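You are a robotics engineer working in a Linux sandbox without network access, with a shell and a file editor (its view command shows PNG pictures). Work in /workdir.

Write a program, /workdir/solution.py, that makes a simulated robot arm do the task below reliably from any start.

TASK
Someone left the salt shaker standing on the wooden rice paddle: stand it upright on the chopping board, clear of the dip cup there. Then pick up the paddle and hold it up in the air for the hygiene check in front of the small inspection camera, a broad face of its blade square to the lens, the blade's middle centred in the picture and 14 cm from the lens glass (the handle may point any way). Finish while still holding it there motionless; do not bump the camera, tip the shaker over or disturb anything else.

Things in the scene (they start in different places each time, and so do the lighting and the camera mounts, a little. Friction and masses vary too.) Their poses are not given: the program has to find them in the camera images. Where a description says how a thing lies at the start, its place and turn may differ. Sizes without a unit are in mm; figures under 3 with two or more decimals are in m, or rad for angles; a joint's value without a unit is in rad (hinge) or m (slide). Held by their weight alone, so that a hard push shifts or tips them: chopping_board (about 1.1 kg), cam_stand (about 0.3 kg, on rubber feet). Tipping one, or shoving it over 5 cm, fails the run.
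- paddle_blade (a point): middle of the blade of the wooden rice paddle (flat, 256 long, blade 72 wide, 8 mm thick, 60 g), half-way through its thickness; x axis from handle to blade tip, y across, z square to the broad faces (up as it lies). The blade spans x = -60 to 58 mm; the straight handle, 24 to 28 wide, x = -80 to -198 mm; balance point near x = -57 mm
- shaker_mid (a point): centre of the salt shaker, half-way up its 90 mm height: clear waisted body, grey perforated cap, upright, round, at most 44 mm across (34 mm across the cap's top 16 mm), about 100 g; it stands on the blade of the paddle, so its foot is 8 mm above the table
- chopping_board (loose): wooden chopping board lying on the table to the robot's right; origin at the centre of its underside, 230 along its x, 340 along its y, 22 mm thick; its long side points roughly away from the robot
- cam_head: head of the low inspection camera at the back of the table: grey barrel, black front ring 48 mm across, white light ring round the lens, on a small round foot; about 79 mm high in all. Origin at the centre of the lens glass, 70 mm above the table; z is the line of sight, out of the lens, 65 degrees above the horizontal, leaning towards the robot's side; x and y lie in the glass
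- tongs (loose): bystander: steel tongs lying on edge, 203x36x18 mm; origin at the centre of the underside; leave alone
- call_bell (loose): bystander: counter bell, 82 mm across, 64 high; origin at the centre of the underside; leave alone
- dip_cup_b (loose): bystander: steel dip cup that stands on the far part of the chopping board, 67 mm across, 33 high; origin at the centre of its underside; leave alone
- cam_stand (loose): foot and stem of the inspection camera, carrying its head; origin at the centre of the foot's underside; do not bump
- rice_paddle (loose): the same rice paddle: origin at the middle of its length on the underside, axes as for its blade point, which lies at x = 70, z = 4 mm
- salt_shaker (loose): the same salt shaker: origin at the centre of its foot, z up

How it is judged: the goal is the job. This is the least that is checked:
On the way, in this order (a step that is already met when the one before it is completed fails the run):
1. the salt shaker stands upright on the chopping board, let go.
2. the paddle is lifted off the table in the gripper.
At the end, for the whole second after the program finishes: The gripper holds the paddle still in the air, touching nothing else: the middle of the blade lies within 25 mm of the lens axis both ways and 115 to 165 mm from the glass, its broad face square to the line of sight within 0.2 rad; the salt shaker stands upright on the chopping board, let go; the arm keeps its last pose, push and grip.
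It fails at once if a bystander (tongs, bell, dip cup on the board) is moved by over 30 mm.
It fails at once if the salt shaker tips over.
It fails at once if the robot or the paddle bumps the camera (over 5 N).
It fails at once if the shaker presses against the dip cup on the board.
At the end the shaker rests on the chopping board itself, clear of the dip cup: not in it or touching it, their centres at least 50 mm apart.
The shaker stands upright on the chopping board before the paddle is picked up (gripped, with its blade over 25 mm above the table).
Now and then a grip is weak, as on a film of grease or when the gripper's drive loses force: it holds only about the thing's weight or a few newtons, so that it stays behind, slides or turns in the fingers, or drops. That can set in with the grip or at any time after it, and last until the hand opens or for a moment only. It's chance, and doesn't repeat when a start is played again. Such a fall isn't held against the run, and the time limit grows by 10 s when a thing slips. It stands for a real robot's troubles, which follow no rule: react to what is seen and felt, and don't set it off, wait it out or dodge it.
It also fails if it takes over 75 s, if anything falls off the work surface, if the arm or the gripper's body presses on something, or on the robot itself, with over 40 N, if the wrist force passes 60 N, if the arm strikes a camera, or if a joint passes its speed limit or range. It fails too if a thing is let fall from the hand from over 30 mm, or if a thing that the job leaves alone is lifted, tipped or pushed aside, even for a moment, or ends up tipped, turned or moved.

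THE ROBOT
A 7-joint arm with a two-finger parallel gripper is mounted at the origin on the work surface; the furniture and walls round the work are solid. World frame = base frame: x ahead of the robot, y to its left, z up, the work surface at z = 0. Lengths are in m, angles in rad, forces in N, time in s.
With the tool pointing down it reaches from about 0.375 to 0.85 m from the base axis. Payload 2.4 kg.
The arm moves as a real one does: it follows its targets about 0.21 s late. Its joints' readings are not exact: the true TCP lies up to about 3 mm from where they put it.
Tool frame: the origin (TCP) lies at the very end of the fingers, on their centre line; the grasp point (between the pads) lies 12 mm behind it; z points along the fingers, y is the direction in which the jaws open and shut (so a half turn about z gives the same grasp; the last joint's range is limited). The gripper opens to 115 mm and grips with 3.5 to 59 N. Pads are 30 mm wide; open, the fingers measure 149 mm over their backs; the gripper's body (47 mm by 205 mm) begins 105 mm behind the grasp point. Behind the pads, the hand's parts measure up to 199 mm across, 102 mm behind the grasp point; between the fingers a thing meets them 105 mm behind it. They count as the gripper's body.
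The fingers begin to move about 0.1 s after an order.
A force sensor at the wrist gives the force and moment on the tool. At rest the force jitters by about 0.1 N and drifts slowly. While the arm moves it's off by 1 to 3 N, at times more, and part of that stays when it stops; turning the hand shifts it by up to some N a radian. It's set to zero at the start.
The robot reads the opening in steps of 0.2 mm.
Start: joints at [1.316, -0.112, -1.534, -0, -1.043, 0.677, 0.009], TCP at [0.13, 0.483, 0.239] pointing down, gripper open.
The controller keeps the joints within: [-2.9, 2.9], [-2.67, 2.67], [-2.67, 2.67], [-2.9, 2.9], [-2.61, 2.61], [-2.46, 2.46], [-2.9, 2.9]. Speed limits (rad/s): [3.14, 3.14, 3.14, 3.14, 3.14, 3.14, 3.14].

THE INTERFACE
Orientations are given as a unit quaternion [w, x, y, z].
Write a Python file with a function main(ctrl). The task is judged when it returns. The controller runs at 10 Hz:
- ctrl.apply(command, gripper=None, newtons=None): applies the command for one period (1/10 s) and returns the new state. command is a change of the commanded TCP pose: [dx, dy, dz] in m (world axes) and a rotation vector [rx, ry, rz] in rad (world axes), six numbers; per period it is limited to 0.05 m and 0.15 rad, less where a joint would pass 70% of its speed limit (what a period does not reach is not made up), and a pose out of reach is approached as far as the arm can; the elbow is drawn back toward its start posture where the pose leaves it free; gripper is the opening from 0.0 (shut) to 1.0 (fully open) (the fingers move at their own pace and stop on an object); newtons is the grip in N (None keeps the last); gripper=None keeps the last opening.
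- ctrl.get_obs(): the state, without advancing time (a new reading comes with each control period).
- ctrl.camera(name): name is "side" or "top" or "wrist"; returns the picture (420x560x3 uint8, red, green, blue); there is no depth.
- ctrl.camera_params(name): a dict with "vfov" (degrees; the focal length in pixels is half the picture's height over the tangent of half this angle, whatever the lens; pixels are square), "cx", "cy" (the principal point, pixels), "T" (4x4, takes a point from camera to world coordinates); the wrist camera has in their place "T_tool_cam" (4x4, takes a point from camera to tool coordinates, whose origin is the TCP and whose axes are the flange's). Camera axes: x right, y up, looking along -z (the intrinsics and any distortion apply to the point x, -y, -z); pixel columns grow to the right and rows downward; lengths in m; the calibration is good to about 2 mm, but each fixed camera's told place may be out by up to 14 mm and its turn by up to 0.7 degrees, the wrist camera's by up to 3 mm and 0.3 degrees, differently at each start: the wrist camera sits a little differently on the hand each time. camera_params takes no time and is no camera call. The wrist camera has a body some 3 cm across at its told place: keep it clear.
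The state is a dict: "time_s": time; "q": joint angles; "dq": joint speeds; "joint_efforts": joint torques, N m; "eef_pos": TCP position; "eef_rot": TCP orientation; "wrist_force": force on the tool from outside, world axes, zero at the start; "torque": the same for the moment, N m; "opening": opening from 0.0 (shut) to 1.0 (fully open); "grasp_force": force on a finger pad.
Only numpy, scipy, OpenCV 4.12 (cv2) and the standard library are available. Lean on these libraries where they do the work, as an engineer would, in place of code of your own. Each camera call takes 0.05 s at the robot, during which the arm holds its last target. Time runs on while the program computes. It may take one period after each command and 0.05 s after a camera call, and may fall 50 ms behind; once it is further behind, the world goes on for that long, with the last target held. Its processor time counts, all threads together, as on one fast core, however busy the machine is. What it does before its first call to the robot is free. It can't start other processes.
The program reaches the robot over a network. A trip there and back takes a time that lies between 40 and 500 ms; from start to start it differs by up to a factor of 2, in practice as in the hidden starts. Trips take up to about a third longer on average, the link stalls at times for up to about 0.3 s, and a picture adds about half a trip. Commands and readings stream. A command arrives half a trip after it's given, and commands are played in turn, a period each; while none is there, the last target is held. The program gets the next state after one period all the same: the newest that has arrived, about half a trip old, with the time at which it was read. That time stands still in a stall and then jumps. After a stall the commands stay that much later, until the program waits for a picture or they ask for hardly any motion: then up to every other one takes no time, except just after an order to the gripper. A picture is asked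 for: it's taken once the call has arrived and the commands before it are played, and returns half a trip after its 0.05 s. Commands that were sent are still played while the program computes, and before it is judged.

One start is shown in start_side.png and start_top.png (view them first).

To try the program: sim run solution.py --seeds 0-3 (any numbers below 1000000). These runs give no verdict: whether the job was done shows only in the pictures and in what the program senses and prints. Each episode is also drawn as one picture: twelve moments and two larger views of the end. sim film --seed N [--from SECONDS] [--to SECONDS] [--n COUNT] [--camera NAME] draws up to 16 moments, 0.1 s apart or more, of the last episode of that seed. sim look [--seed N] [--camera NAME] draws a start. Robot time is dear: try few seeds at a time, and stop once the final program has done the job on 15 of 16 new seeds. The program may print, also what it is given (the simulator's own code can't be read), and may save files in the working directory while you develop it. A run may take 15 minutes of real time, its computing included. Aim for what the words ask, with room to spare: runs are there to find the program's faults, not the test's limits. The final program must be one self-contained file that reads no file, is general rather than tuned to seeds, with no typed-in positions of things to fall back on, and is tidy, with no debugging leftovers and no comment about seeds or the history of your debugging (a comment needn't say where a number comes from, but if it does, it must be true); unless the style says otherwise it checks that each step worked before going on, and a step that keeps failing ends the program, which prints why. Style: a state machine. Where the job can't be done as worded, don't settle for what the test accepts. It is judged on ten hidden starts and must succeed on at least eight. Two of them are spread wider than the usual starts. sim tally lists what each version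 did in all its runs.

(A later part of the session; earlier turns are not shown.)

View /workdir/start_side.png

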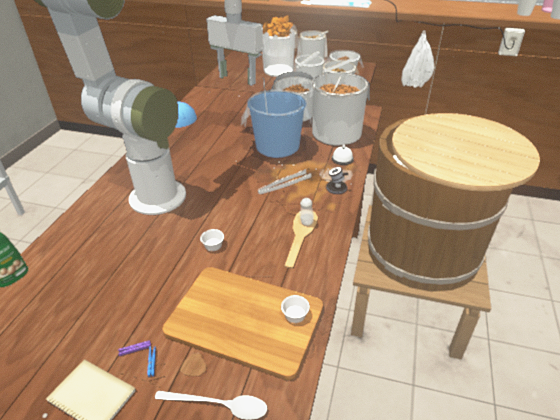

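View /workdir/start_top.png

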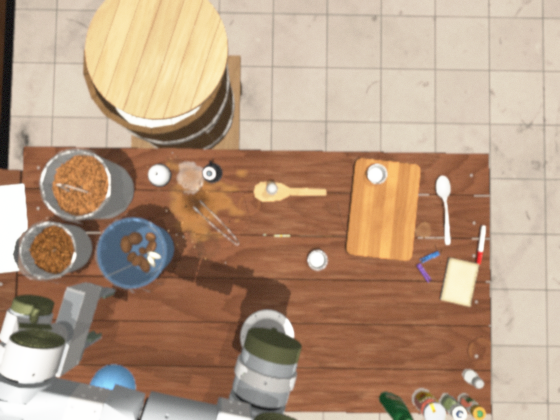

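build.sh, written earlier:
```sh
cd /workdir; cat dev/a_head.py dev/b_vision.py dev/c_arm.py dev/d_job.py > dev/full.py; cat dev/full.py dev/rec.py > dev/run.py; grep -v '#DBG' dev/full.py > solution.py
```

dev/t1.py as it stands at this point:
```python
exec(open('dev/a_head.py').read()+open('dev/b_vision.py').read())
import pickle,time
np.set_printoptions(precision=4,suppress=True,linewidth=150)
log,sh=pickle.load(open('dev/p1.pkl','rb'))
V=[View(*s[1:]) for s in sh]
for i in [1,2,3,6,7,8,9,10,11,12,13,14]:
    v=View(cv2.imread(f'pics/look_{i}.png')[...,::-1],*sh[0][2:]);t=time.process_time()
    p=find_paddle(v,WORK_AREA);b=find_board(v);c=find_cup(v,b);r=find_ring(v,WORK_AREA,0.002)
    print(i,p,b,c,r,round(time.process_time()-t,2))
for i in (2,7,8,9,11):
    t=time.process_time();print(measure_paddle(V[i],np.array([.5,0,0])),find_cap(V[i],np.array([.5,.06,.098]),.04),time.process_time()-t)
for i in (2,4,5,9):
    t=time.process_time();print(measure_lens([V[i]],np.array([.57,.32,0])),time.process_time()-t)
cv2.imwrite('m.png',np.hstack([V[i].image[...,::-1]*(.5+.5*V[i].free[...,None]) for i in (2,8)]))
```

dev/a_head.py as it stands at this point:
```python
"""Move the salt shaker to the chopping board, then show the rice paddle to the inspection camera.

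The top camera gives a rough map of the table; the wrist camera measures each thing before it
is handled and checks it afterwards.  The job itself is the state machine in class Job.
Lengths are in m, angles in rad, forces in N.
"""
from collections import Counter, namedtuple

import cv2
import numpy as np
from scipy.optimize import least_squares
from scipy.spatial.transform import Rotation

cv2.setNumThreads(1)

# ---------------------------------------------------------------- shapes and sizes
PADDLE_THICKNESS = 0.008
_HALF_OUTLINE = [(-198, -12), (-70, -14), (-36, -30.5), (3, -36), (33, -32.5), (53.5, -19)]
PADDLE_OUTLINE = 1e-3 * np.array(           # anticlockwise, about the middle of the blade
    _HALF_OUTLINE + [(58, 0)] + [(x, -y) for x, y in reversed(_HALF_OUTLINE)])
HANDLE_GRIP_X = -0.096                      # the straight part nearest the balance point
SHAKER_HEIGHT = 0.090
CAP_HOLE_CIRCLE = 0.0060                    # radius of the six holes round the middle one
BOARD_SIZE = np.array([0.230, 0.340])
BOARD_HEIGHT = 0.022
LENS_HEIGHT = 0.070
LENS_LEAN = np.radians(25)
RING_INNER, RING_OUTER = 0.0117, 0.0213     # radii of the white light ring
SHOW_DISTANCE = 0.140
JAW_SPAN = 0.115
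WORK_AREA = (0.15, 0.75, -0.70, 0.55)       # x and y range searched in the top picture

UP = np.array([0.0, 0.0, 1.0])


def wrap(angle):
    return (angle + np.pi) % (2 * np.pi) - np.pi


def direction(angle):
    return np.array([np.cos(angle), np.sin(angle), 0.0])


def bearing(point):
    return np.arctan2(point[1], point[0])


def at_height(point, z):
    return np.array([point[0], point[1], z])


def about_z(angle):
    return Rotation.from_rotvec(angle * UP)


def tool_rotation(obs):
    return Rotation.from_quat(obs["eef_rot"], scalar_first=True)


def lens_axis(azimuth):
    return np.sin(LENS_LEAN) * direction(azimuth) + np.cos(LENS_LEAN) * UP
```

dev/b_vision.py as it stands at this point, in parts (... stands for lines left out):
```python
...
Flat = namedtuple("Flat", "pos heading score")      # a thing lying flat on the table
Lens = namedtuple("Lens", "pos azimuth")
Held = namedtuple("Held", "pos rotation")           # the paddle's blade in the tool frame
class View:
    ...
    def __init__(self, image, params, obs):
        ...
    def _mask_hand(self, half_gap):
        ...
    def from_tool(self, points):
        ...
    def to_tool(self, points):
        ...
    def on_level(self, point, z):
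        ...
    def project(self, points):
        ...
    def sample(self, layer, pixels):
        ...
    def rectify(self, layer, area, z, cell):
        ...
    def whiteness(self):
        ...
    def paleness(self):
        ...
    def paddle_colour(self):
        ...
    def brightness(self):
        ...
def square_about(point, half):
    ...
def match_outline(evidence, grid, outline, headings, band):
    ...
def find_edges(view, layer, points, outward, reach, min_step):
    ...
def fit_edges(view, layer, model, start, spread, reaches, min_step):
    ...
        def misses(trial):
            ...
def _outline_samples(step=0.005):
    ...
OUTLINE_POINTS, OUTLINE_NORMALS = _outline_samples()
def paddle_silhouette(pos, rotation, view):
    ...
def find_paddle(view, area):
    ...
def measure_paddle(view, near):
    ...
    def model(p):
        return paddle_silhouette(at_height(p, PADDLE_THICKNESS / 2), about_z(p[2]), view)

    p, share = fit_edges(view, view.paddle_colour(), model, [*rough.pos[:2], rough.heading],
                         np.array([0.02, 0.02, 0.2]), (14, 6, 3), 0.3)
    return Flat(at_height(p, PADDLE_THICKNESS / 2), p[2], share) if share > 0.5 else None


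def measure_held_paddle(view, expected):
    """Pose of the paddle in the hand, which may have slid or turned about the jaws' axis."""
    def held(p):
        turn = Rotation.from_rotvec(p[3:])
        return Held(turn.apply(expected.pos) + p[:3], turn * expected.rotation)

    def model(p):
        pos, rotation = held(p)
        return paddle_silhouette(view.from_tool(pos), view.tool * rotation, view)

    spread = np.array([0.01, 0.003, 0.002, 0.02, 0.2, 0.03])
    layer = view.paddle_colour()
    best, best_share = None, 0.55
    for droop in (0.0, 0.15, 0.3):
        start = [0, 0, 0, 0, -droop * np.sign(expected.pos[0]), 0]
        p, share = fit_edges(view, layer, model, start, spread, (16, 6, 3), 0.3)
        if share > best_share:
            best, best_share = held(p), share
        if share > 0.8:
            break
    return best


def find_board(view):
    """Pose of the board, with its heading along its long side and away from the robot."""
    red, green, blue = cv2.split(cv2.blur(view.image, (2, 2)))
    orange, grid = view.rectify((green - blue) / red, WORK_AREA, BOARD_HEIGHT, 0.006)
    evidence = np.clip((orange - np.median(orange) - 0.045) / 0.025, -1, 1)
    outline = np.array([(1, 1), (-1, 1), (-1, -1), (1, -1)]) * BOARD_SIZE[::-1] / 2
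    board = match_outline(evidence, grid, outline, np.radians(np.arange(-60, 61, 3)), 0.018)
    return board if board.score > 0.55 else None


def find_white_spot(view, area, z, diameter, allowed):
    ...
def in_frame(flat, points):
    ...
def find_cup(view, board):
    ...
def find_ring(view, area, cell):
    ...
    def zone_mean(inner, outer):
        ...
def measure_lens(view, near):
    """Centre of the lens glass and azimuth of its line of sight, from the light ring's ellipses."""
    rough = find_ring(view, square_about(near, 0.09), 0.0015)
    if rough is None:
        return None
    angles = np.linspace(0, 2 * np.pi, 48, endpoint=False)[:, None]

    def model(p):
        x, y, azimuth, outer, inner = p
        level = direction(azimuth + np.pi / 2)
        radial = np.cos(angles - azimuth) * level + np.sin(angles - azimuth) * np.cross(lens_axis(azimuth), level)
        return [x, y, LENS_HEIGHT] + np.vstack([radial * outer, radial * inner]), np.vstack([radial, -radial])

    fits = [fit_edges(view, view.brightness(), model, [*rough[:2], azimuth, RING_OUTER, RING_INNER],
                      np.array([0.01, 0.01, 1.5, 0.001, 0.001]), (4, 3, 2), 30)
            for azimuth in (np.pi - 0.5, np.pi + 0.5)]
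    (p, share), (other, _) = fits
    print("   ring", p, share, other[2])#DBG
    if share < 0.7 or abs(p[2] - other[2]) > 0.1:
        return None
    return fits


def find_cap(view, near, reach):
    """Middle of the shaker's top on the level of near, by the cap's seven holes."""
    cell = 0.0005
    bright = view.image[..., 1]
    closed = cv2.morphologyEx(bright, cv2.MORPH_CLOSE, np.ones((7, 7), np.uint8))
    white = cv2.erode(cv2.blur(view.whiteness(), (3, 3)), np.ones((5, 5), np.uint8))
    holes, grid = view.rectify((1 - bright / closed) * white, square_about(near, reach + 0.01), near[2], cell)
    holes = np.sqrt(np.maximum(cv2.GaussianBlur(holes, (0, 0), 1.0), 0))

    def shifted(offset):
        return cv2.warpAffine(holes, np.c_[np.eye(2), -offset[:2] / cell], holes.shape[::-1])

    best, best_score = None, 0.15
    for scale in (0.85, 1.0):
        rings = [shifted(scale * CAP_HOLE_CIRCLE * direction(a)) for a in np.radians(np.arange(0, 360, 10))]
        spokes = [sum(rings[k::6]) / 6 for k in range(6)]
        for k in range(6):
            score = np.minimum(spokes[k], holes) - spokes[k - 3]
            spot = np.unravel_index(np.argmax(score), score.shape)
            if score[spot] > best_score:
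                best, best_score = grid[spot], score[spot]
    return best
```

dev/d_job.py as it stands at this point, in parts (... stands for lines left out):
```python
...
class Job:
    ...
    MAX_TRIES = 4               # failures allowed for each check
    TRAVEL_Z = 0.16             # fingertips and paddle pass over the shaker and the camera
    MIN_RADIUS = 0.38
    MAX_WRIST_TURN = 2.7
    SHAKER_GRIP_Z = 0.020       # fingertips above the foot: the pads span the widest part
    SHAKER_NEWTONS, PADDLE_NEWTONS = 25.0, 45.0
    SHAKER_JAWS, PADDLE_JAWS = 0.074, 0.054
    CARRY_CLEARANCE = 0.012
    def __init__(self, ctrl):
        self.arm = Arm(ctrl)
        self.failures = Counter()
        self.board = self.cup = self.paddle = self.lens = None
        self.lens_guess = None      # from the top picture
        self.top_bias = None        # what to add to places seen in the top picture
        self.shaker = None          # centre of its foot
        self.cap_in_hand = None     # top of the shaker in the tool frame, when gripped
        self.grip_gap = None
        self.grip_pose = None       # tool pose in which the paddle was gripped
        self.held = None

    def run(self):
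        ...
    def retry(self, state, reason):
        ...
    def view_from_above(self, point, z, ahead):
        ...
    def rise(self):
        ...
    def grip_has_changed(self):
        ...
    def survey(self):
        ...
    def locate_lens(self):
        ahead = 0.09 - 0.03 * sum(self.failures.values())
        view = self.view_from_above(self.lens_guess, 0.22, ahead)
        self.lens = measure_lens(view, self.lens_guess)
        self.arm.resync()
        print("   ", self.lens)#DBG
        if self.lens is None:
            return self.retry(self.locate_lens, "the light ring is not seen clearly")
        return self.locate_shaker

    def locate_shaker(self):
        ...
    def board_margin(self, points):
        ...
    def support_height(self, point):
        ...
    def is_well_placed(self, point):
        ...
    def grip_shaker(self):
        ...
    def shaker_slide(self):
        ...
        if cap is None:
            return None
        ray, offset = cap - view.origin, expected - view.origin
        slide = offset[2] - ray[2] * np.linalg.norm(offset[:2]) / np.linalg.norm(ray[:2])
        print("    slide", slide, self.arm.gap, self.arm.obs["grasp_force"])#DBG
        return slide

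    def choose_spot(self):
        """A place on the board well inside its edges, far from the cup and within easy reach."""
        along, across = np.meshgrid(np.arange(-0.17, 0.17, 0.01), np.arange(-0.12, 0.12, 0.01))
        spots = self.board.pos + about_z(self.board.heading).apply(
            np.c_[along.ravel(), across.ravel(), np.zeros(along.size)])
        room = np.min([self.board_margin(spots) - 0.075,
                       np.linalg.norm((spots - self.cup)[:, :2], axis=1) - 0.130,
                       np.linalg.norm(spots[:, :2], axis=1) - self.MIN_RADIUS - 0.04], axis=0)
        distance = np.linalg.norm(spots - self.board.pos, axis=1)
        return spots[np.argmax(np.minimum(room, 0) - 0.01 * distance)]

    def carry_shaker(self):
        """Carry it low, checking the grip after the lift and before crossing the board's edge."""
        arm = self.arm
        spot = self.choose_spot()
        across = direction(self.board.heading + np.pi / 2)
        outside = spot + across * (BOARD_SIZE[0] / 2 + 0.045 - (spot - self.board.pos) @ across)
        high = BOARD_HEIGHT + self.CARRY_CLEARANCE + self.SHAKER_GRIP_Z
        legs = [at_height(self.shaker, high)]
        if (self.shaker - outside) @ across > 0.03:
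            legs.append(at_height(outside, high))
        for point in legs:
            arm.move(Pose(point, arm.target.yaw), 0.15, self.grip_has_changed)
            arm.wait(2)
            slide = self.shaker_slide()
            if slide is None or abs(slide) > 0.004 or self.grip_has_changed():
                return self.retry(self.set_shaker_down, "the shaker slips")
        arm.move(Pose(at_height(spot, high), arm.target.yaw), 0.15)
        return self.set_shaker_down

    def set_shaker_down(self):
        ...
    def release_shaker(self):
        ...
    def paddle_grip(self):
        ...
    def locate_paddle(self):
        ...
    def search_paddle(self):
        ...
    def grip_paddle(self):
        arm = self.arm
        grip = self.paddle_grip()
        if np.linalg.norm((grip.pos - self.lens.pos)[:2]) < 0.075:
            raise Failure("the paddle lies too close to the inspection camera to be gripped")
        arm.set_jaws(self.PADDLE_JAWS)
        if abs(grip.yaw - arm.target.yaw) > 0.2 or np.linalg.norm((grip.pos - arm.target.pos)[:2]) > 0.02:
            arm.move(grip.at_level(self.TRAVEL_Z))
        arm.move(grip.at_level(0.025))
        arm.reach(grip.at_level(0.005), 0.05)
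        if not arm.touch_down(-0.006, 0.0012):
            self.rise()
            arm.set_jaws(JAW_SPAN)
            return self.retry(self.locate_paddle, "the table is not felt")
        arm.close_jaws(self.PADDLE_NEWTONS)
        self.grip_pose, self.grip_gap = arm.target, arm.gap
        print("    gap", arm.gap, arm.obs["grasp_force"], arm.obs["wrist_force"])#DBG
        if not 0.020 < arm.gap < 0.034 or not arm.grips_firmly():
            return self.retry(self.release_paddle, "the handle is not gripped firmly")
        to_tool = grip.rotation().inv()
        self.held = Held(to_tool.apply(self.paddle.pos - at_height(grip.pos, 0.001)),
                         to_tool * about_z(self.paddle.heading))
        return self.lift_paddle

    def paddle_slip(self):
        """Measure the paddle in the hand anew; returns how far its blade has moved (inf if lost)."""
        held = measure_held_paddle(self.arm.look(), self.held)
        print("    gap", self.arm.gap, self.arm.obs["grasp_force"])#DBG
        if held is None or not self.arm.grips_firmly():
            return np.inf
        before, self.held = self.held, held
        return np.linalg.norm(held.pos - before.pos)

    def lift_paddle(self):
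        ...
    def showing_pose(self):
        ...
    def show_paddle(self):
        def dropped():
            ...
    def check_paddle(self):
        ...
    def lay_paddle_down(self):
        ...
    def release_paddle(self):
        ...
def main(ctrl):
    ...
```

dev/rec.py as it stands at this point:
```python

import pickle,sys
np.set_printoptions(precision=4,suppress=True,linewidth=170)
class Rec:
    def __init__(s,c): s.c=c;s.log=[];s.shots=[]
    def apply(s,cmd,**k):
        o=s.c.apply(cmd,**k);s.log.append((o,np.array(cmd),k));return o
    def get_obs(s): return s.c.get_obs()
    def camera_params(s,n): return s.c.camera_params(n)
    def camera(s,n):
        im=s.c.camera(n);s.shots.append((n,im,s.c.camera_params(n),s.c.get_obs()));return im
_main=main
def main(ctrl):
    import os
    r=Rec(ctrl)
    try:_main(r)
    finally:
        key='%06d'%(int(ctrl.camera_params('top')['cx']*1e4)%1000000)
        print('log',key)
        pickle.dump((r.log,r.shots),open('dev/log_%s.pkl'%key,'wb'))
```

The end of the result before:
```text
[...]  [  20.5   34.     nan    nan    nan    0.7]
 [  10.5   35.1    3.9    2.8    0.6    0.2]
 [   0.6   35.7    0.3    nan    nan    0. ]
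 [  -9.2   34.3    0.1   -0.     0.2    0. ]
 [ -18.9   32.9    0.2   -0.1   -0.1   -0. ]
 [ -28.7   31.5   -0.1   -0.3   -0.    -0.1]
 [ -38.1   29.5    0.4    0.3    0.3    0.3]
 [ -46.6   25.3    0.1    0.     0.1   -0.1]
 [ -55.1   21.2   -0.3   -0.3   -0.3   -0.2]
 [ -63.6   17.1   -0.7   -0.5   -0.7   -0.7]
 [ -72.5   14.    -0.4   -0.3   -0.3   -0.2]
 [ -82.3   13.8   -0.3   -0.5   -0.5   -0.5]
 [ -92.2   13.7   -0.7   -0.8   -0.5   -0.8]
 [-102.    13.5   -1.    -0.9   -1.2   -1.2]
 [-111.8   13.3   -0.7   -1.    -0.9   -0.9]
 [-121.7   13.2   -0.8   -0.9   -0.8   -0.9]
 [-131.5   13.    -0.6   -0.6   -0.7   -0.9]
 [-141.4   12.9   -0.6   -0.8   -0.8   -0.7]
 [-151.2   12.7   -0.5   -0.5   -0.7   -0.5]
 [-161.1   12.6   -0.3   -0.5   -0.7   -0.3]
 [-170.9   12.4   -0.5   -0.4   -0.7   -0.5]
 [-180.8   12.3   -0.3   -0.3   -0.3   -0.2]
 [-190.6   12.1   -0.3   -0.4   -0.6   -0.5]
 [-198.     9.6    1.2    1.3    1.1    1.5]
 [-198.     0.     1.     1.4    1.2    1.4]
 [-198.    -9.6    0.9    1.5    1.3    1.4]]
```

```bash
cd /workdir; python3 - <<'E'
s=open('dev/a_head.py').read()
s=s.replace("[(-198, -12), (-70, -14), (-36, -30.5), (3, -36), (33, -32.5), (53.5, -19)]","[(-198, -12), (-120, -12.4), (-70, -13.7), (-37.5, -30.5), (2, -36), (32, -33.4), (53.5, -19.8)]")
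s=s.replace("0.0117, 0.0213","0.0120, 0.0211")
open('dev/a_head.py','w').write(s)
s=open('dev/b_vision.py').read()
a=s.index("    (p, share), (other, _) = fits");b=s.index("def find_cap")
s=s[:a]+'''    p, share = max(fits, key=lambda fit: fit[1])
    print("   ring", p, share, [f[0][2] for f in fits])#DBG
    return Lens(at_height(p, LENS_HEIGHT), p[2]) if share > 0.8 else None


'''+s[b:]
a=s.index("def measure_held_paddle");b=s.index("def find_board")
s=s[:a]+'''def measure_held_paddle(view, gripped):
    """Pose of the paddle in the hand, where it may have slid or turned since it was gripped."""
    def held(p):
        x, y, pitch, yaw = p
        turn = Rotation.from_rotvec([0, pitch, yaw])
        return Held(turn.apply(gripped.pos) + [x, y, 0], turn * gripped.rotation)

    def model(p):
        pos, rotation = held(p)
        return paddle_silhouette(view.from_tool(pos), view.tool * rotation, view)

    layer = view.paddle_colour()
    best, best_share = None, 0.5
    for droop in (0.0, 0.15, 0.3):
        p, share = fit_edges(view, layer, model, [0, 0, -droop * np.sign(gripped.pos[0]), 0],
                             np.array([0.01, 0.005, 0.2, 0.05]), (16, 6, 3), 0.3)
        print("   held", p, share)#DBG
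        if share > best_share:
            best, best_share = held(p), share
        if share > 0.75:
            break
    return best


'''+s[b:]
open('dev/b_vision.py','w').write(s)
s=open('dev/d_job.py').read()
s=s.replace("ahead = 0.09 - 0.03 *","ahead = 0.06 - 0.02 *")
s=s.replace("""        self.held = None
""","""        self.gripped = None         # the paddle in the hand, as it was gripped
        self.held = None            # and as it was last seen
""")
s=s.replace("""        self.held = Held(to_tool.apply(self.paddle.pos - at_height(grip.pos, 0.001)),
                         to_tool * about_z(self.paddle.heading))""","""        self.held = self.gripped = Held(to_tool.apply(self.paddle.pos - at_height(grip.pos, 0.001)),
                                        to_tool * about_z(self.paddle.heading))""")
s=s.replace("measure_held_paddle(self.arm.look(), self.held)","measure_held_paddle(self.arm.look(), self.gripped)")
open('dev/d_job.py','w').write(s)
E
sh dev/build.sh; sim run dev/run.py --seeds 10-13
```

```text
seed 10: ran (32.7 s, 0.28 s of it while the program computed)
  peaks (forces smoothed over 0.04 s; joint_speed as a share of its limit): {'wrist_N': 7.12, 'joint_speed': 0.4}
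  printed:
      0.0 s  survey
        Flat(pos=array([ 0.4323, -0.0821,  0.008 ]), heading=np.float64(3.2288591161895095), score=0.7309954166412354) Flat(pos=array([ 0.45 , -0.394,  0.022]), heading=np.float64(-0.10471975511965978), score=0.8865823745727539) [0.53  0.218 0.07 ] [ 0.563 -0.443  0.047]
      0.1 s  locate_lens
       ring [0.5312 0.2147 3.4736 0.0209 0.0121] 1.0 [np.float64(3.473598434499354), np.float64(3.4747129117851254)]
        Lens(pos=array([0.5312, 0.2147, 0.07  ]), azimuth=np.float64(3.473598434499354))
      3.0 s  locate_shaker
        Flat(pos=array([ 0.4401, -0.0872,  0.004 ]), heading=np.float64(3.267799441088645), score=np.float64(0.9978494623655914))
       cap [ 0.4461 -0.0907  0.098 ] 0.4662502
      5.2 s  grip_shaker
       cap [ 0.4461 -0.0912  0.098 ] 0.55806285
        gap 0.04112157474852583 25.000178762711585
      8.7 s  carry_shaker
       cap [ 0.4458 -0.0912  0.1233] 0.5816772
        slide 5.551115123125783e-17 0.04112157474852583 24.999582051532343
       cap [ 0.4644 -0.2386  0.124 ] 0.5757208
        slide 2.7755575615628914e-17 0.04112157474852583 24.999265564838424
     13.2 s  set_shaker_down
       cap [ 0.448  -0.397   0.1238] 0.5680639
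        slide 1.3877787807814457e-17 0.04112157474852583 25.0011707120575
       touch [ 0.4484 -0.3982  0.0418] [ 0.4479 -0.398   0.0402] [0.0038 0.8707 2.1625]
     16.1 s  release_shaker
     17.6 s  locate_shaker
        None
       cap [ 0.4494 -0.3985  0.112 ] 0.4464338
     19.2 s  locate_paddle
        Flat(pos=array([ 0.4398, -0.0878,  0.004 ]), heading=np.float64(3.2687722027809856), score=np.float64(1.0))
     21.4 s  grip_paddle
       touch [ 0.5354 -0.076   0.0016] [ 0.535  -0.0756  0.0002] [-0.077   0.3942  2.8978]
        gap 0.02595378078390565 45.359722941233684 [ 0.4933 -2.9142  3.2063]
     25.8 s  lift_paddle
       held [ 0.0011  0.0025  0.0401 -0.0091] 1.0
        gap 0.02595378078390565 44.957076042905584
     28.2 s  show_paddle
     30.1 s  check_paddle
       held [ 0.0012  0.0025  0.0428 -0.0108] 0.9253012048192771
        gap 0.02595378078390565 44.963434562878746
             blade 1 mm from its place, 0.00 rad from square
       held [ 0.0012  0.0025  0.0439 -0.0108] 0.9245585874799358
        gap 0.02595378078390565 44.95859067329661
    Done: the shaker is on the board and the paddle is held before the camera.
    log 725040
seed 11: ran (36.32 s, 0.33 s of it while the program computed)
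  peaks (forces smoothed over 0.04 s; joint_speed as a share of its limit): {'wrist_N': 9.39, 'joint_speed': 0.4}
  printed:
      0.0 s  survey
        Flat(pos=array([ 0.4079, -0.0417,  0.008 ]), heading=np.float64(4.625122517784973), score=0.728178858757019) Flat(pos=array([ 0.372, -0.388,  0.022]), heading=np.float64(-0.05235987755982989), score=0.8525160551071167) [0.502 0.274 0.07 ] [ 0.497 -0.353  0.047]
      0.2 s  locate_lens
       ring [0.5208 0.2745 2.7918 0.021  0.012 ] 1.0 [np.float64(2.7917782538562967), np.float64(2.7926648263958835)]
        Lens(pos=array([0.5208, 0.2745, 0.07  ]), azimuth=np.float64(2.7917782538562967))
      3.0 s  locate_shaker
        Flat(pos=array([ 0.4248, -0.0421,  0.004 ]), heading=np.float64(4.622431522723002), score=np.float64(1.0))
       cap [ 0.4308 -0.0496  0.098 ] 0.34516487
      5.4 s  grip_shaker
       cap [ 0.4313 -0.0496  0.098 ] 0.52379054
        gap 0.0409530437044745 24.999853265471756
      8.9 s  carry_shaker
       cap [ 0.431  -0.0496  0.1233] 0.52169025
        slide 5.551115123125783e-17 0.0409530437044745 24.999857945367694
       cap [ 0.3877 -0.2274  0.1239] 0.5528158
        slide 6.938893903907228e-17 0.0409530437044745 25.000072550028563
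     13.9 s  set_shaker_down
       cap [ 0.3799 -0.3871  0.124 ] 0.55874765
        slide 0.0006741317451102319 0.0409530437044745 25.00052756164223
       touch [ 0.3792 -0.3881  0.0418] [ 0.3789 -0.3879  0.0401] [-1.1239  0.8983  1.4463]
     17.2 s  release_shaker
     18.8 s  locate_shaker
        None
       cap [ 0.3794 -0.3874  0.112 ] 0.4250731
     20.6 s  locate_paddle
        Flat(pos=array([ 0.4265, -0.0385,  0.004 ]), heading=np.float64(4.622379920588705), score=np.float64(1.0))
     23.4 s  grip_paddle
       touch [0.4356 0.0571 0.0013] [ 0.4352  0.0571 -0.0002] [-0.8123  0.885   3.9736]
        gap 0.025785249739854316 45.082933514079 [0.6426 1.0933 0.5   ]
     28.1 s  lift_paddle
       held [-0.002  -0.0005  0.0115  0.005 ] 0.9822904368358913
        gap 0.025785249739854316 44.99127158100473
     30.6 s  show_paddle
     33.6 s  check_paddle
       held [-0.002  -0.0007  0.0193  0.0008] 0.9988221436984688
        gap 0.025785249739854316 44.990435153155204
             blade 2 mm from its place, 0.01 rad from square
       held [-0.0021 -0.0007  0.0189  0.0011] 0.9988221436984688
        gap 0.025785249739854316 44.9897929657277
    Done: the shaker is on the board and the paddle is held before the camera.
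    log 725040
seed 12: ran (35.74 s, 0.26 s of it while the program computed)
  peaks (forces smoothed over 0.04 s; joint_speed as a share of its limit): {'wrist_N': 9.56, 'joint_speed': 0.58}
  printed:
      0.0 s  survey
        Flat(pos=array([ 0.4138, -0.1813,  0.008 ]), heading=np.float64(4.101523742186674), score=0.7326213121414185) Flat(pos=array([ 0.42 , -0.406,  0.022]), heading=np.float64(-0.10471975511965978), score=0.8879326581954956) [0.582 0.166 0.07 ] [ 0.542 -0.377  0.047]
      0.2 s  locate_lens
       ring [0.5836 0.1579 2.9201 0.0213 0.0121] 1.0 [np.float64(2.9201119198291505), np.float64(2.922010975337339)]
        Lens(pos=array([0.5836, 0.1579, 0.07  ]), azimuth=np.float64(2.9201119198291505))
      3.3 s  locate_shaker
        Flat(pos=array([ 0.4163, -0.1925,  0.004 ]), heading=np.float64(4.073536511104322), score=np.float64(0.8974358974358975))
       cap [ 0.4133 -0.187   0.098 ] 0.292365
      5.9 s  grip_shaker
       cap [ 0.4133 -0.184   0.098 ] 0.5861388
        gap 0.04162716788067984 25.000253819162026
      9.3 s  carry_shaker
       cap [ 0.4131 -0.1839  0.1232] 0.5971935
        slide 4.163336342344337e-17 0.04162716788067984 24.99920259055216
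       cap [ 0.429  -0.2534  0.124 ] 0.59469765
        slide 1.3877787807814457e-17 0.04162716788067984 24.999937866814435
     13.5 s  set_shaker_down
       cap [ 0.4125 -0.4124  0.124 ] 0.59409297
        slide 2.7755575615628914e-17 0.04162716788067984 24.999734796001576
       touch [ 0.413  -0.4165  0.0418] [ 0.4125 -0.4161  0.0398] [-0.5187  1.1201  3.1541]
     16.6 s  release_shaker
     18.2 s  locate_shaker
        None
       cap [ 0.4135 -0.4146  0.112 ] 0.3930297
     19.8 s  locate_paddle
        Flat(pos=array([ 0.4155, -0.1953,  0.004 ]), heading=np.float64(4.072201386235711), score=np.float64(0.9572649572649573))
     22.2 s  grip_paddle
       touch [ 0.4734 -0.1186  0.0015] [ 0.4728 -0.1183 -0.0002] [0.2263 0.2006 2.8306]
        gap 0.02595378078390565 45.05953570006568 [ 1.71   -0.3171  0.7315]
     26.9 s  lift_paddle
       held [-0.0012  0.0013 -0.0143  0.0166] 1.0
        gap 0.02595378078390565 44.93776497352883
     29.3 s  show_paddle
     32.8 s  check_paddle
       held [-0.0018  0.0014 -0.0208  0.0173] 0.9486971627099016
        gap 0.02595378078390565 44.93742840707455
             blade 1 mm from its place, 0.01 rad from square
       held [-0.0018  0.0014 -0.0229  0.0181] 0.9500357577749
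        gap 0.02595378078390565 44.937849715252014
    Done: the shaker is on the board and the paddle is held before the camera.
    log 725040
seed 13: ran (34.56 s, 0.28 s of it while the program computed)
  peaks (forces smoothed over 0.04 s; joint_speed as a share of its limit): {'wrist_N': 9.27, 'joint_speed': 0.31}
  printed:
      0.0 s  survey
        Flat(pos=array([ 0.517 , -0.1246,  0.008 ]), heading=np.float64(5.235987755982989), score=0.7497612237930298) Flat(pos=array([ 0.438, -0.382,  0.022]), heading=np.float64(-0.10471975511965978), score=0.8639870882034302) [0.55  0.226 0.07 ] [ 0.563 -0.356  0.047]
      0.1 s  locate_lens
       ring [0.5406 0.2138 2.9628 0.021  0.0123] 1.0 [np.float64(2.9627939128961067), np.float64(2.966885481249111)]
        Lens(pos=array([0.5406, 0.2138, 0.07  ]), azimuth=np.float64(2.9627939128961067))
      3.1 s  locate_shaker
        Flat(pos=array([ 0.5121, -0.137 ,  0.004 ]), heading=np.float64(5.267526120559317), score=np.float64(1.0))
       cap [ 0.5131 -0.1305  0.098 ] 0.46304995
      5.5 s  grip_shaker
       cap [ 0.5116 -0.128   0.098 ] 0.5630638
        gap 0.04112157474852583 25.000685462728143
      9.0 s  carry_shaker
       cap [ 0.5114 -0.1279  0.1232] 0.5574474
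        slide 9.71445146547012e-17 0.04112157474852583 24.998301761224866
       cap [ 0.4387 -0.2311  0.1239] 0.56089187
        slide 2.7755575615628914e-17 0.04112157474852583 24.999743176158518
     13.4 s  set_shaker_down
       cap [ 0.4218 -0.39    0.124 ] 0.5538256
        slide 2.7755575615628914e-17 0.04112157474852583 24.999871209729463
       touch [ 0.4235 -0.3937  0.0416] [ 0.4232 -0.3933  0.0398] [0.5375 1.4645 2.5004]
     16.4 s  release_shaker
     17.9 s  locate_shaker
        None
       cap [ 0.4222 -0.3918  0.112 ] 0.44914794
     19.5 s  locate_paddle
        Flat(pos=array([ 0.5105, -0.1366,  0.004 ]), heading=np.float64(5.266761061323905), score=np.float64(1.0))
     22.0 s  grip_paddle
       touch [ 0.4603 -0.0552  0.0014] [ 0.4599 -0.0549 -0.0002] [0.7885 0.0507 3.4417]
        gap 0.02595378078390565 45.72956271652405 [2.9151 0.5825 1.3436]
     26.8 s  lift_paddle
       held [ 0.001  -0.0006 -0.0119  0.005 ] 0.9738283627510651
        gap 0.02595378078390565 44.97933841059421
     29.2 s  show_paddle
     31.9 s  check_paddle
       held [ 0.0006 -0.0006 -0.0178  0.0035] 1.0
        gap 0.02595378078390565 44.98488912245193
             blade 1 mm from its place, 0.01 rad from square
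       held [ 0.0005 -0.0006 -0.0191  0.0037] 1.0
        gap 0.02595378078390565 44.984330329998556
    Done: the shaker is on the board and the paddle is held before the camera.
    log 725040
seed 10 drawn, picture: /workdir/pics/film_8_10.png
seed 11 drawn, picture: /workdir/pics/film_8_11.png
seed 12 drawn, picture: /workdir/pics/film_8_12.png
seed 13 drawn, picture: /workdir/pics/film_8_13.png
4 run
```

View /workdir/pics/film_8_10.png

View /workdir/pics/film_8_11.png

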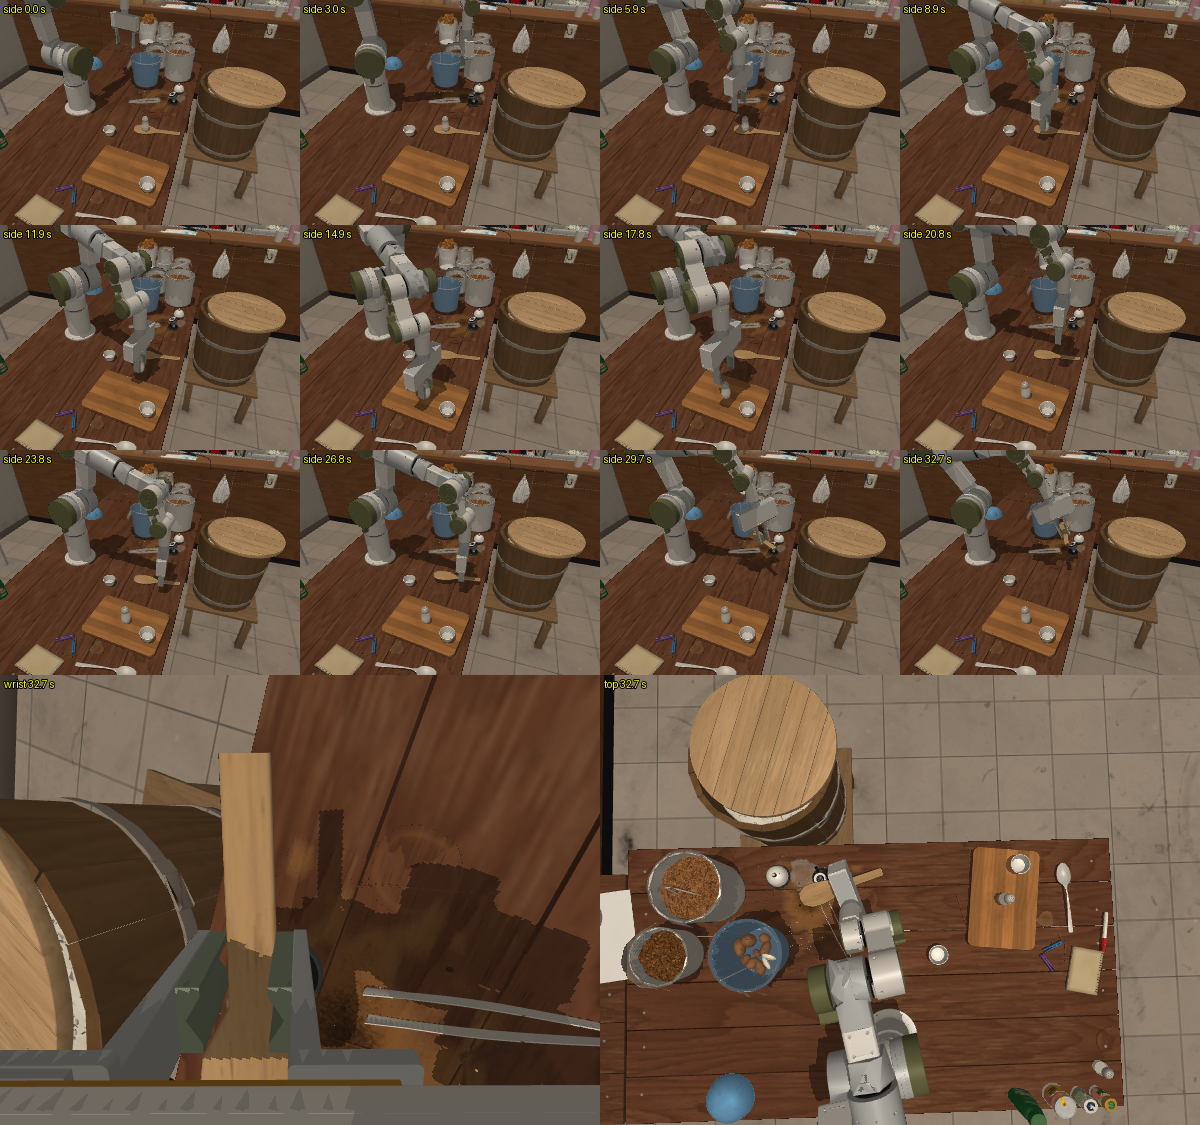

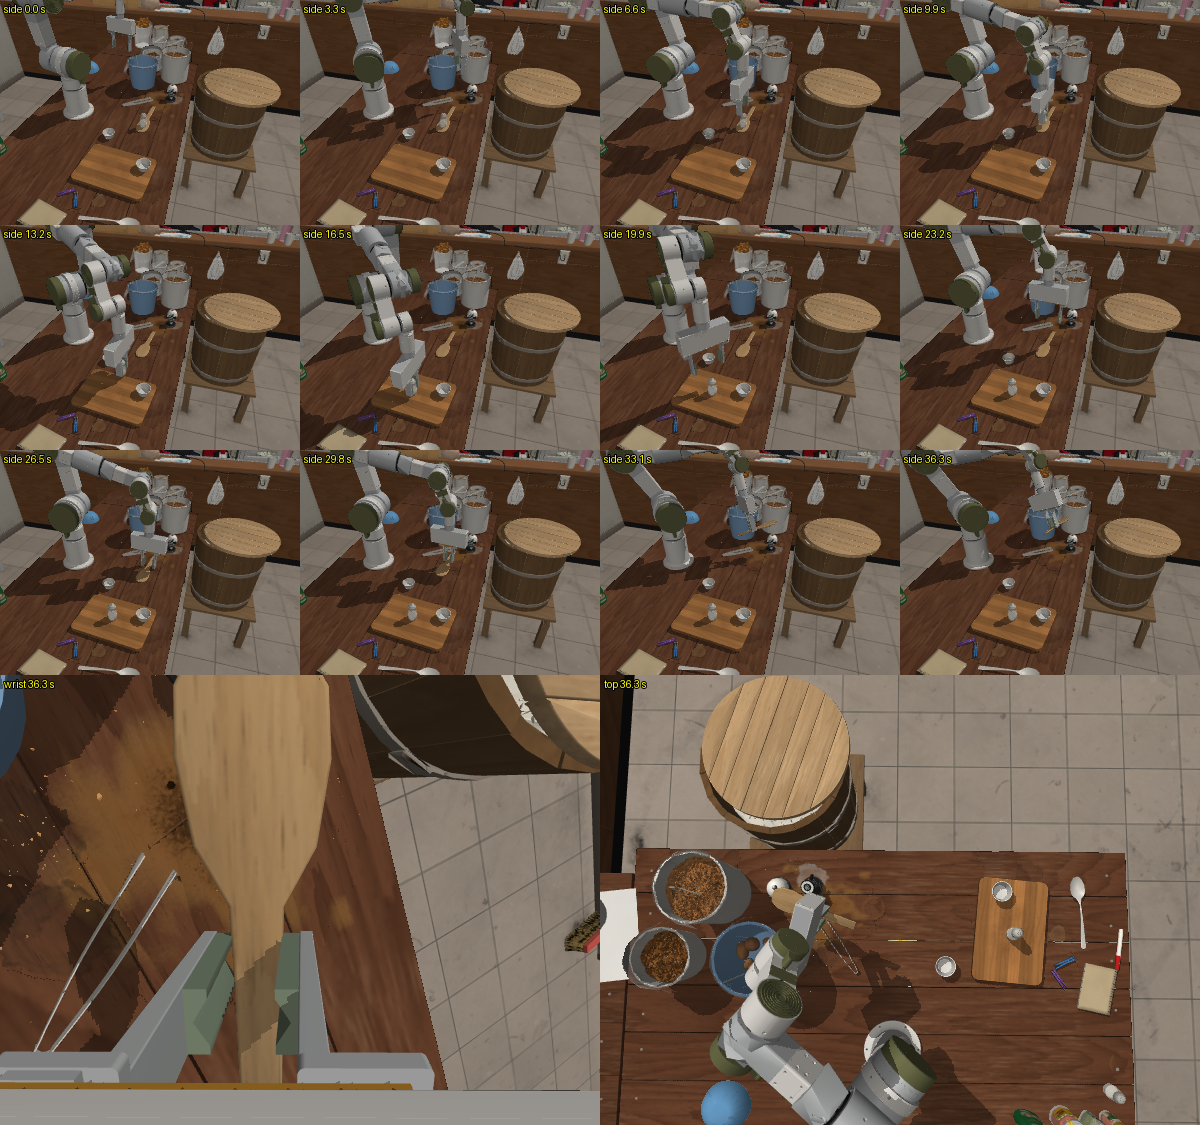

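```bash
cd /workdir; python3 - <<'E'
s=open('dev/rec.py').read()
s=s.replace("int(ctrl.camera_params('top')['cx']*1e4)%1000000","int(ctrl.camera_params('top')['T'][0][3]*1e8)%1000000")
s=s.replace("        print('log',key)","""        r.camera('side');r.camera('top')
        Q=np.array([l[0]['q'] for l in r.log]);print('log',key,'margin',(np.array([2.9,2.67,2.67,2.9,2.61,2.46,2.9])-np.abs(Q).max(0)).round(2),'qend',Q[-1].round(2))""")
open('dev/rec.py','w').write(s)
s=open('dev/d_job.py').read()
a=s.index("    def choose_spot");b=s.index("        high = BOARD_HEIGHT")
s=s[:a]+'''    def plan_crossing(self):
        """A place well inside the board and far from the cup, and the point beside the board's
        left edge from which to cross to it."""
        along, across = (v.ravel() for v in np.meshgrid(np.arange(-0.17, 0.17, 0.01), np.arange(-0.12, 0.12, 0.01)))
        spots, gates = (self.board.pos + about_z(self.board.heading).apply(np.c_[along, left, 0 * along])
                        for left in (across, np.full_like(across, BOARD_SIZE[0] / 2 + 0.045)))
        room = np.min([self.board_margin(spots) - 0.075,
                       np.linalg.norm((spots - self.cup)[:, :2], axis=1) - 0.130,
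                       np.linalg.norm(gates[:, :2], axis=1) - self.MIN_RADIUS - 0.04], axis=0)
        best = np.argmax(np.minimum(room, 0) - 0.01 * np.hypot(along, across))
        return spots[best], gates[best]

    def carry_shaker(self):
        """Carry it low, checking the grip after the lift and before crossing the board's edge."""
        arm = self.arm
        spot, gate = self.plan_crossing()
'''+s[b:]
s=s.replace('''        if (self.shaker - outside) @ across > 0.03:
            legs.append(at_height(outside, high))''','''        if in_frame(self.board, self.shaker)[1] > in_frame(self.board, gate)[1]:
            legs.append(at_height(gate, high))''')
open('dev/d_job.py','w').write(s)
E
sh dev/build.sh; sim run dev/run.py --seeds 14-21 > out.txt; grep -vE "Flat\(pos|Lens\(|^ +cap \[|touch|^ +gap|slide [0-9.]+e-" out.txt
```

```text
seed 14: ran (33.88 s, 0.26 s of it while the program computed)
  peaks (forces smoothed over 0.04 s; joint_speed as a share of its limit): {'wrist_N': 8.72, 'joint_speed': 0.35}
  printed:
      0.0 s  survey
      0.1 s  locate_lens
       ring [0.514  0.1916 3.4075 0.0211 0.0121] 1.0 [np.float64(3.407484855580313), np.float64(3.4092226147649325)]
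      2.9 s  locate_shaker
      5.0 s  grip_shaker
      8.2 s  carry_shaker
     13.0 s  set_shaker_down
     15.9 s  release_shaker
     17.4 s  locate_shaker
        None
     19.1 s  locate_paddle
     22.7 s  grip_paddle
     27.3 s  lift_paddle
       held [-0.0025  0.0002  0.0031  0.0038] 0.984033116499113
     29.6 s  show_paddle
     31.0 s  check_paddle
       held [-0.0021  0.0004 -0.0008  0.0041] 0.9169464965301097
             blade 1 mm from its place, 0.00 rad from square
       held [-0.002   0.0003 -0.0003  0.0036] 0.9164848688258657
    Done: the shaker is on the board and the paddle is held before the camera.
    log 730392 margin [1.58 2.01 0.57 2.81 1.49 1.78 0.25] qend [ 0.1  -0.66 -2.1   0.07 -1.05  0.22 -1.74]
seed 15: ran (33.53 s, 0.35 s of it while the program computed)
  peaks (forces smoothed over 0.04 s; joint_speed as a share of its limit): {'wrist_N': 9.6, 'joint_speed': 0.36}
  printed:
      0.0 s  survey
      0.1 s  locate_lens
       ring [0.5635 0.0907 2.819  0.0214 0.012 ] 1.0 [np.float64(2.8190055197840067), np.float64(2.8201943297625305)]
      3.4 s  locate_shaker
      5.2 s  grip_shaker
      8.8 s  carry_shaker
     13.8 s  set_shaker_down
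     16.7 s  release_shaker
     18.2 s  locate_shaker
        None
     19.9 s  locate_paddle
     22.4 s  grip_paddle
     27.0 s  lift_paddle
       held [-0.0015  0.0039 -0.0038  0.0075] 0.9980903882877148
     29.4 s  show_paddle
     30.6 s  check_paddle
       held [-0.002   0.0038 -0.0137  0.0088] 0.9703286941071957
             blade 1 mm from its place, 0.01 rad from square
       held [-0.002   0.0038 -0.0141  0.0087] 0.9705394518600426
    Done: the shaker is on the board and the paddle is held before the camera.
    log 663058 margin [1.58 2.03 0.57 2.64 1.48 1.78 1.64] qend [ 0.29 -0.64 -2.1  -0.26 -1.06  0.26 -0.94]
seed 16: ran (35.65 s, 0.44 s of it while the program computed)
  peaks (forces smoothed over 0.04 s; joint_speed as a share of its limit): {'wrist_N': 8.86, 'joint_speed': 0.36}
  printed:
      0.0 s  survey
      0.1 s  locate_lens
       ring [0.5712 0.2694 3.3153 0.0214 0.0118] 1.0 [np.float64(3.315280537162882), np.float64(3.31808504110826)]
      3.3 s  locate_shaker
      5.7 s  grip_shaker
      9.2 s  carry_shaker
     14.0 s  set_shaker_down
     17.0 s  release_shaker
     18.5 s  locate_shaker
        None
     20.2 s  locate_paddle
     23.8 s  grip_paddle
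     28.4 s  lift_paddle
       held [-0.0022  0.0013 -0.0027  0.0045] 0.9843184559710495
     30.8 s  show_paddle
     32.6 s  check_paddle
       held [-0.0026  0.0014 -0.0092  0.0044] 1.0
             blade 2 mm from its place, 0.01 rad from square
       held [-0.0026  0.0014 -0.0081  0.0042] 1.0
    Done: the shaker is on the board and the paddle is held before the camera.
    log 031882 margin [1.58 2.23 0.7  2.8  1.51 1.76 0.29] qend [ 0.38 -0.44 -1.97 -0.1  -0.94  0.24 -1.35]
seed 17: stopped at 1.86 s: the program stopped with an error, or used up its computing time (1.86 s, 0.59 s of it while the program computed)
  peaks (forces smoothed over 0.04 s; joint_speed as a share of its limit): {'wrist_N': 1.19, 'joint_speed': 0.01}
  printed:
    Traceback (most recent call last):
      File "/workdir/dev/run.py", line 850, in main
        Q=np.array([l[0]['q'] for l in r.log]);print('log',key,'margin',(np.array([2.9,2.67,2.67,2.9,2.61,2.46,2.9])-np.abs(Q).max(0)).round(2),'qend',Q[-1].round(2))
                                                                                                                     ~~~~~~~~~~~~~^^^
    ValueError: zero-size array to reduction operation maximum which has no identity
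      0.0 s  survey
             no paddle in the top picture
      0.1 s  survey
             no paddle in the top picture
      0.5 s  survey
             no paddle in the top picture
      0.8 s  survey
    Stopped in survey: no paddle in the top picture, 4 times.
seed 18: ran (10.64 s, 0.23 s of it while the program computed)
  peaks (forces smoothed over 0.04 s; joint_speed as a share of its limit): {'wrist_N': 1.34, 'joint_speed': 0.19}
  printed:
      0.0 s  survey
      0.2 s  locate_lens
       ring [0.5377 0.291  2.8694 0.0212 0.0122] 1.0 [np.float64(2.869420071027982), np.float64(2.870821020874639)]
      3.0 s  locate_shaker
        None
             the paddle is not seen under the shaker
      5.0 s  locate_shaker
        None
             the paddle is not seen under the shaker
      6.3 s  locate_shaker
        None
             the paddle is not seen under the shaker
      7.6 s  locate_shaker
        None
    Stopped in locate_shaker: the paddle is not seen under the shaker, 4 times.
    log 545764 margin [1.58 2.5  0.94 2.9  1.55 1.76 2.88] qend [ 0.24 -0.17 -1.73  0.   -1.03  0.55  0.01]
seed 19: ran (57.74 s, 0.39 s of it while the program computed)
  peaks (forces smoothed over 0.04 s; joint_speed as a share of its limit): {'wrist_N': 9.37, 'joint_speed': 0.57}
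  printed:
      0.0 s  survey
      0.2 s  locate_lens
       ring [0.5448 0.1466 2.8274 0.0209 0.0123] 1.0 [np.float64(2.8273673677798516), np.float64(2.8284138271180708)]
      3.3 s  locate_shaker
      5.5 s  grip_shaker
      9.0 s  carry_shaker
     13.5 s  set_shaker_down
     16.7 s  release_shaker
     18.3 s  locate_shaker
        None
     20.0 s  locate_paddle
     22.6 s  grip_paddle
     27.2 s  lift_paddle
       held [-0.0135 -0.0049  0.4092 -0.0798] 0.6175723717623159
       held [-0.0134 -0.005   0.409  -0.0808] 0.602238046795524
       held [-0.015  -0.0061  0.4221 -0.0924] 0.5867418899858956
             the paddle slips when lifted
     28.7 s  lay_paddle_down
     28.7 s  search_paddle
     32.7 s  locate_paddle
     35.7 s  grip_paddle
             the handle is not gripped firmly
     40.2 s  release_paddle
     42.1 s  locate_paddle
     43.5 s  grip_paddle
     48.2 s  lift_paddle
       held [-0.0015  0.0021  0.007   0.0145] 0.9937888198757764
     50.6 s  show_paddle
     54.2 s  check_paddle
       held [-0.0018  0.0023 -0.0013  0.016 ] 0.9894867037724181
             blade 1 mm from its place, 0.01 rad from square
       held [-0.0018  0.0024 -0.0016  0.0161] 0.9894867037724181
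    Done: the shaker is on the board and the paddle is held before the camera.
    log 773741 margin [1.58 2.02 0.56 2.59 1.46 1.74 0.6 ] qend [ 0.48 -0.65 -2.11 -0.31 -1.1   0.27 -0.78]
seed 20: ran (42.12 s, 0.47 s of it while the program computed)
  peaks (forces smoothed over 0.04 s; joint_speed as a share of its limit): {'wrist_N': 7.67, 'joint_speed': 0.57}
  printed:
      0.0 s  survey
      0.1 s  locate_lens
       ring [0.5933 0.1717 2.9241 0.0213 0.012 ] 1.0 [np.float64(2.9240911730506856), np.float64(2.9251178418620754)]
      3.4 s  locate_shaker
      5.6 s  grip_shaker
             the shaker is not gripped firmly
      9.1 s  release_shaker
     10.7 s  locate_shaker
     12.1 s  grip_shaker
     15.5 s  carry_shaker
     20.0 s  set_shaker_down
     22.9 s  release_shaker
     24.4 s  locate_shaker
        None
     26.0 s  locate_paddle
     28.4 s  grip_paddle
     32.9 s  lift_paddle
       held [-0.0019  0.0008 -0.0086  0.0129] 0.9908925318761385
     35.5 s  show_paddle
     39.0 s  check_paddle
       held [-0.0022  0.001  -0.006   0.0134] 0.924187725631769
             blade 1 mm from its place, 0.00 rad from square
       held [-0.0021  0.001  -0.0035  0.0125] 0.963855421686747
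    Done: the shaker is on the board and the paddle is held before the camera.
    log 896716 margin [1.58 2.19 0.66 2.63 1.5  1.77 0.77] qend [ 0.42 -0.48 -2.01 -0.27 -1.    0.27 -0.91]
seed 21: ran (10.63 s, 0.15 s of it while the program computed)
  peaks (forces smoothed over 0.04 s; joint_speed as a share of its limit): {'wrist_N': 1.28, 'joint_speed': 0.18}
  printed:
      0.0 s  survey
      0.1 s  locate_lens
       ring [0.5669 0.3377 2.8645 0.0211 0.0122] 1.0 [np.float64(2.864533711952841), np.float64(2.8648468021510083)]
      2.9 s  locate_shaker
        None
             the paddle is not seen under the shaker
      5.2 s  locate_shaker
        None
             the paddle is not seen under the shaker
      6.5 s  locate_shaker
        None
             the paddle is not seen under the shaker
      7.7 s  locate_shaker
        None
    Stopped in locate_shaker: the paddle is not seen under the shaker, 4 times.
    log 107102 margin [1.58 2.46 1.   2.9  1.56 1.69 2.86] qend [ 0.08 -0.09 -1.67  0.   -1.    0.57  0.01]
seed 14 drawn, picture: /workdir/pics/film_16_14.png
seed 15 drawn, picture: /workdir/pics/film_16_15.png
seed 16 drawn, picture: /workdir/pics/film_16_16.png
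seed 18 drawn, picture: /workdir/pics/film_16_18.png
seed 19 drawn, picture: /workdir/pics/film_16_19.png
seed 20 drawn, picture: /workdir/pics/film_16_20.png
seed 21 drawn, picture: /workdir/pics/film_16_21.png
8 run
```

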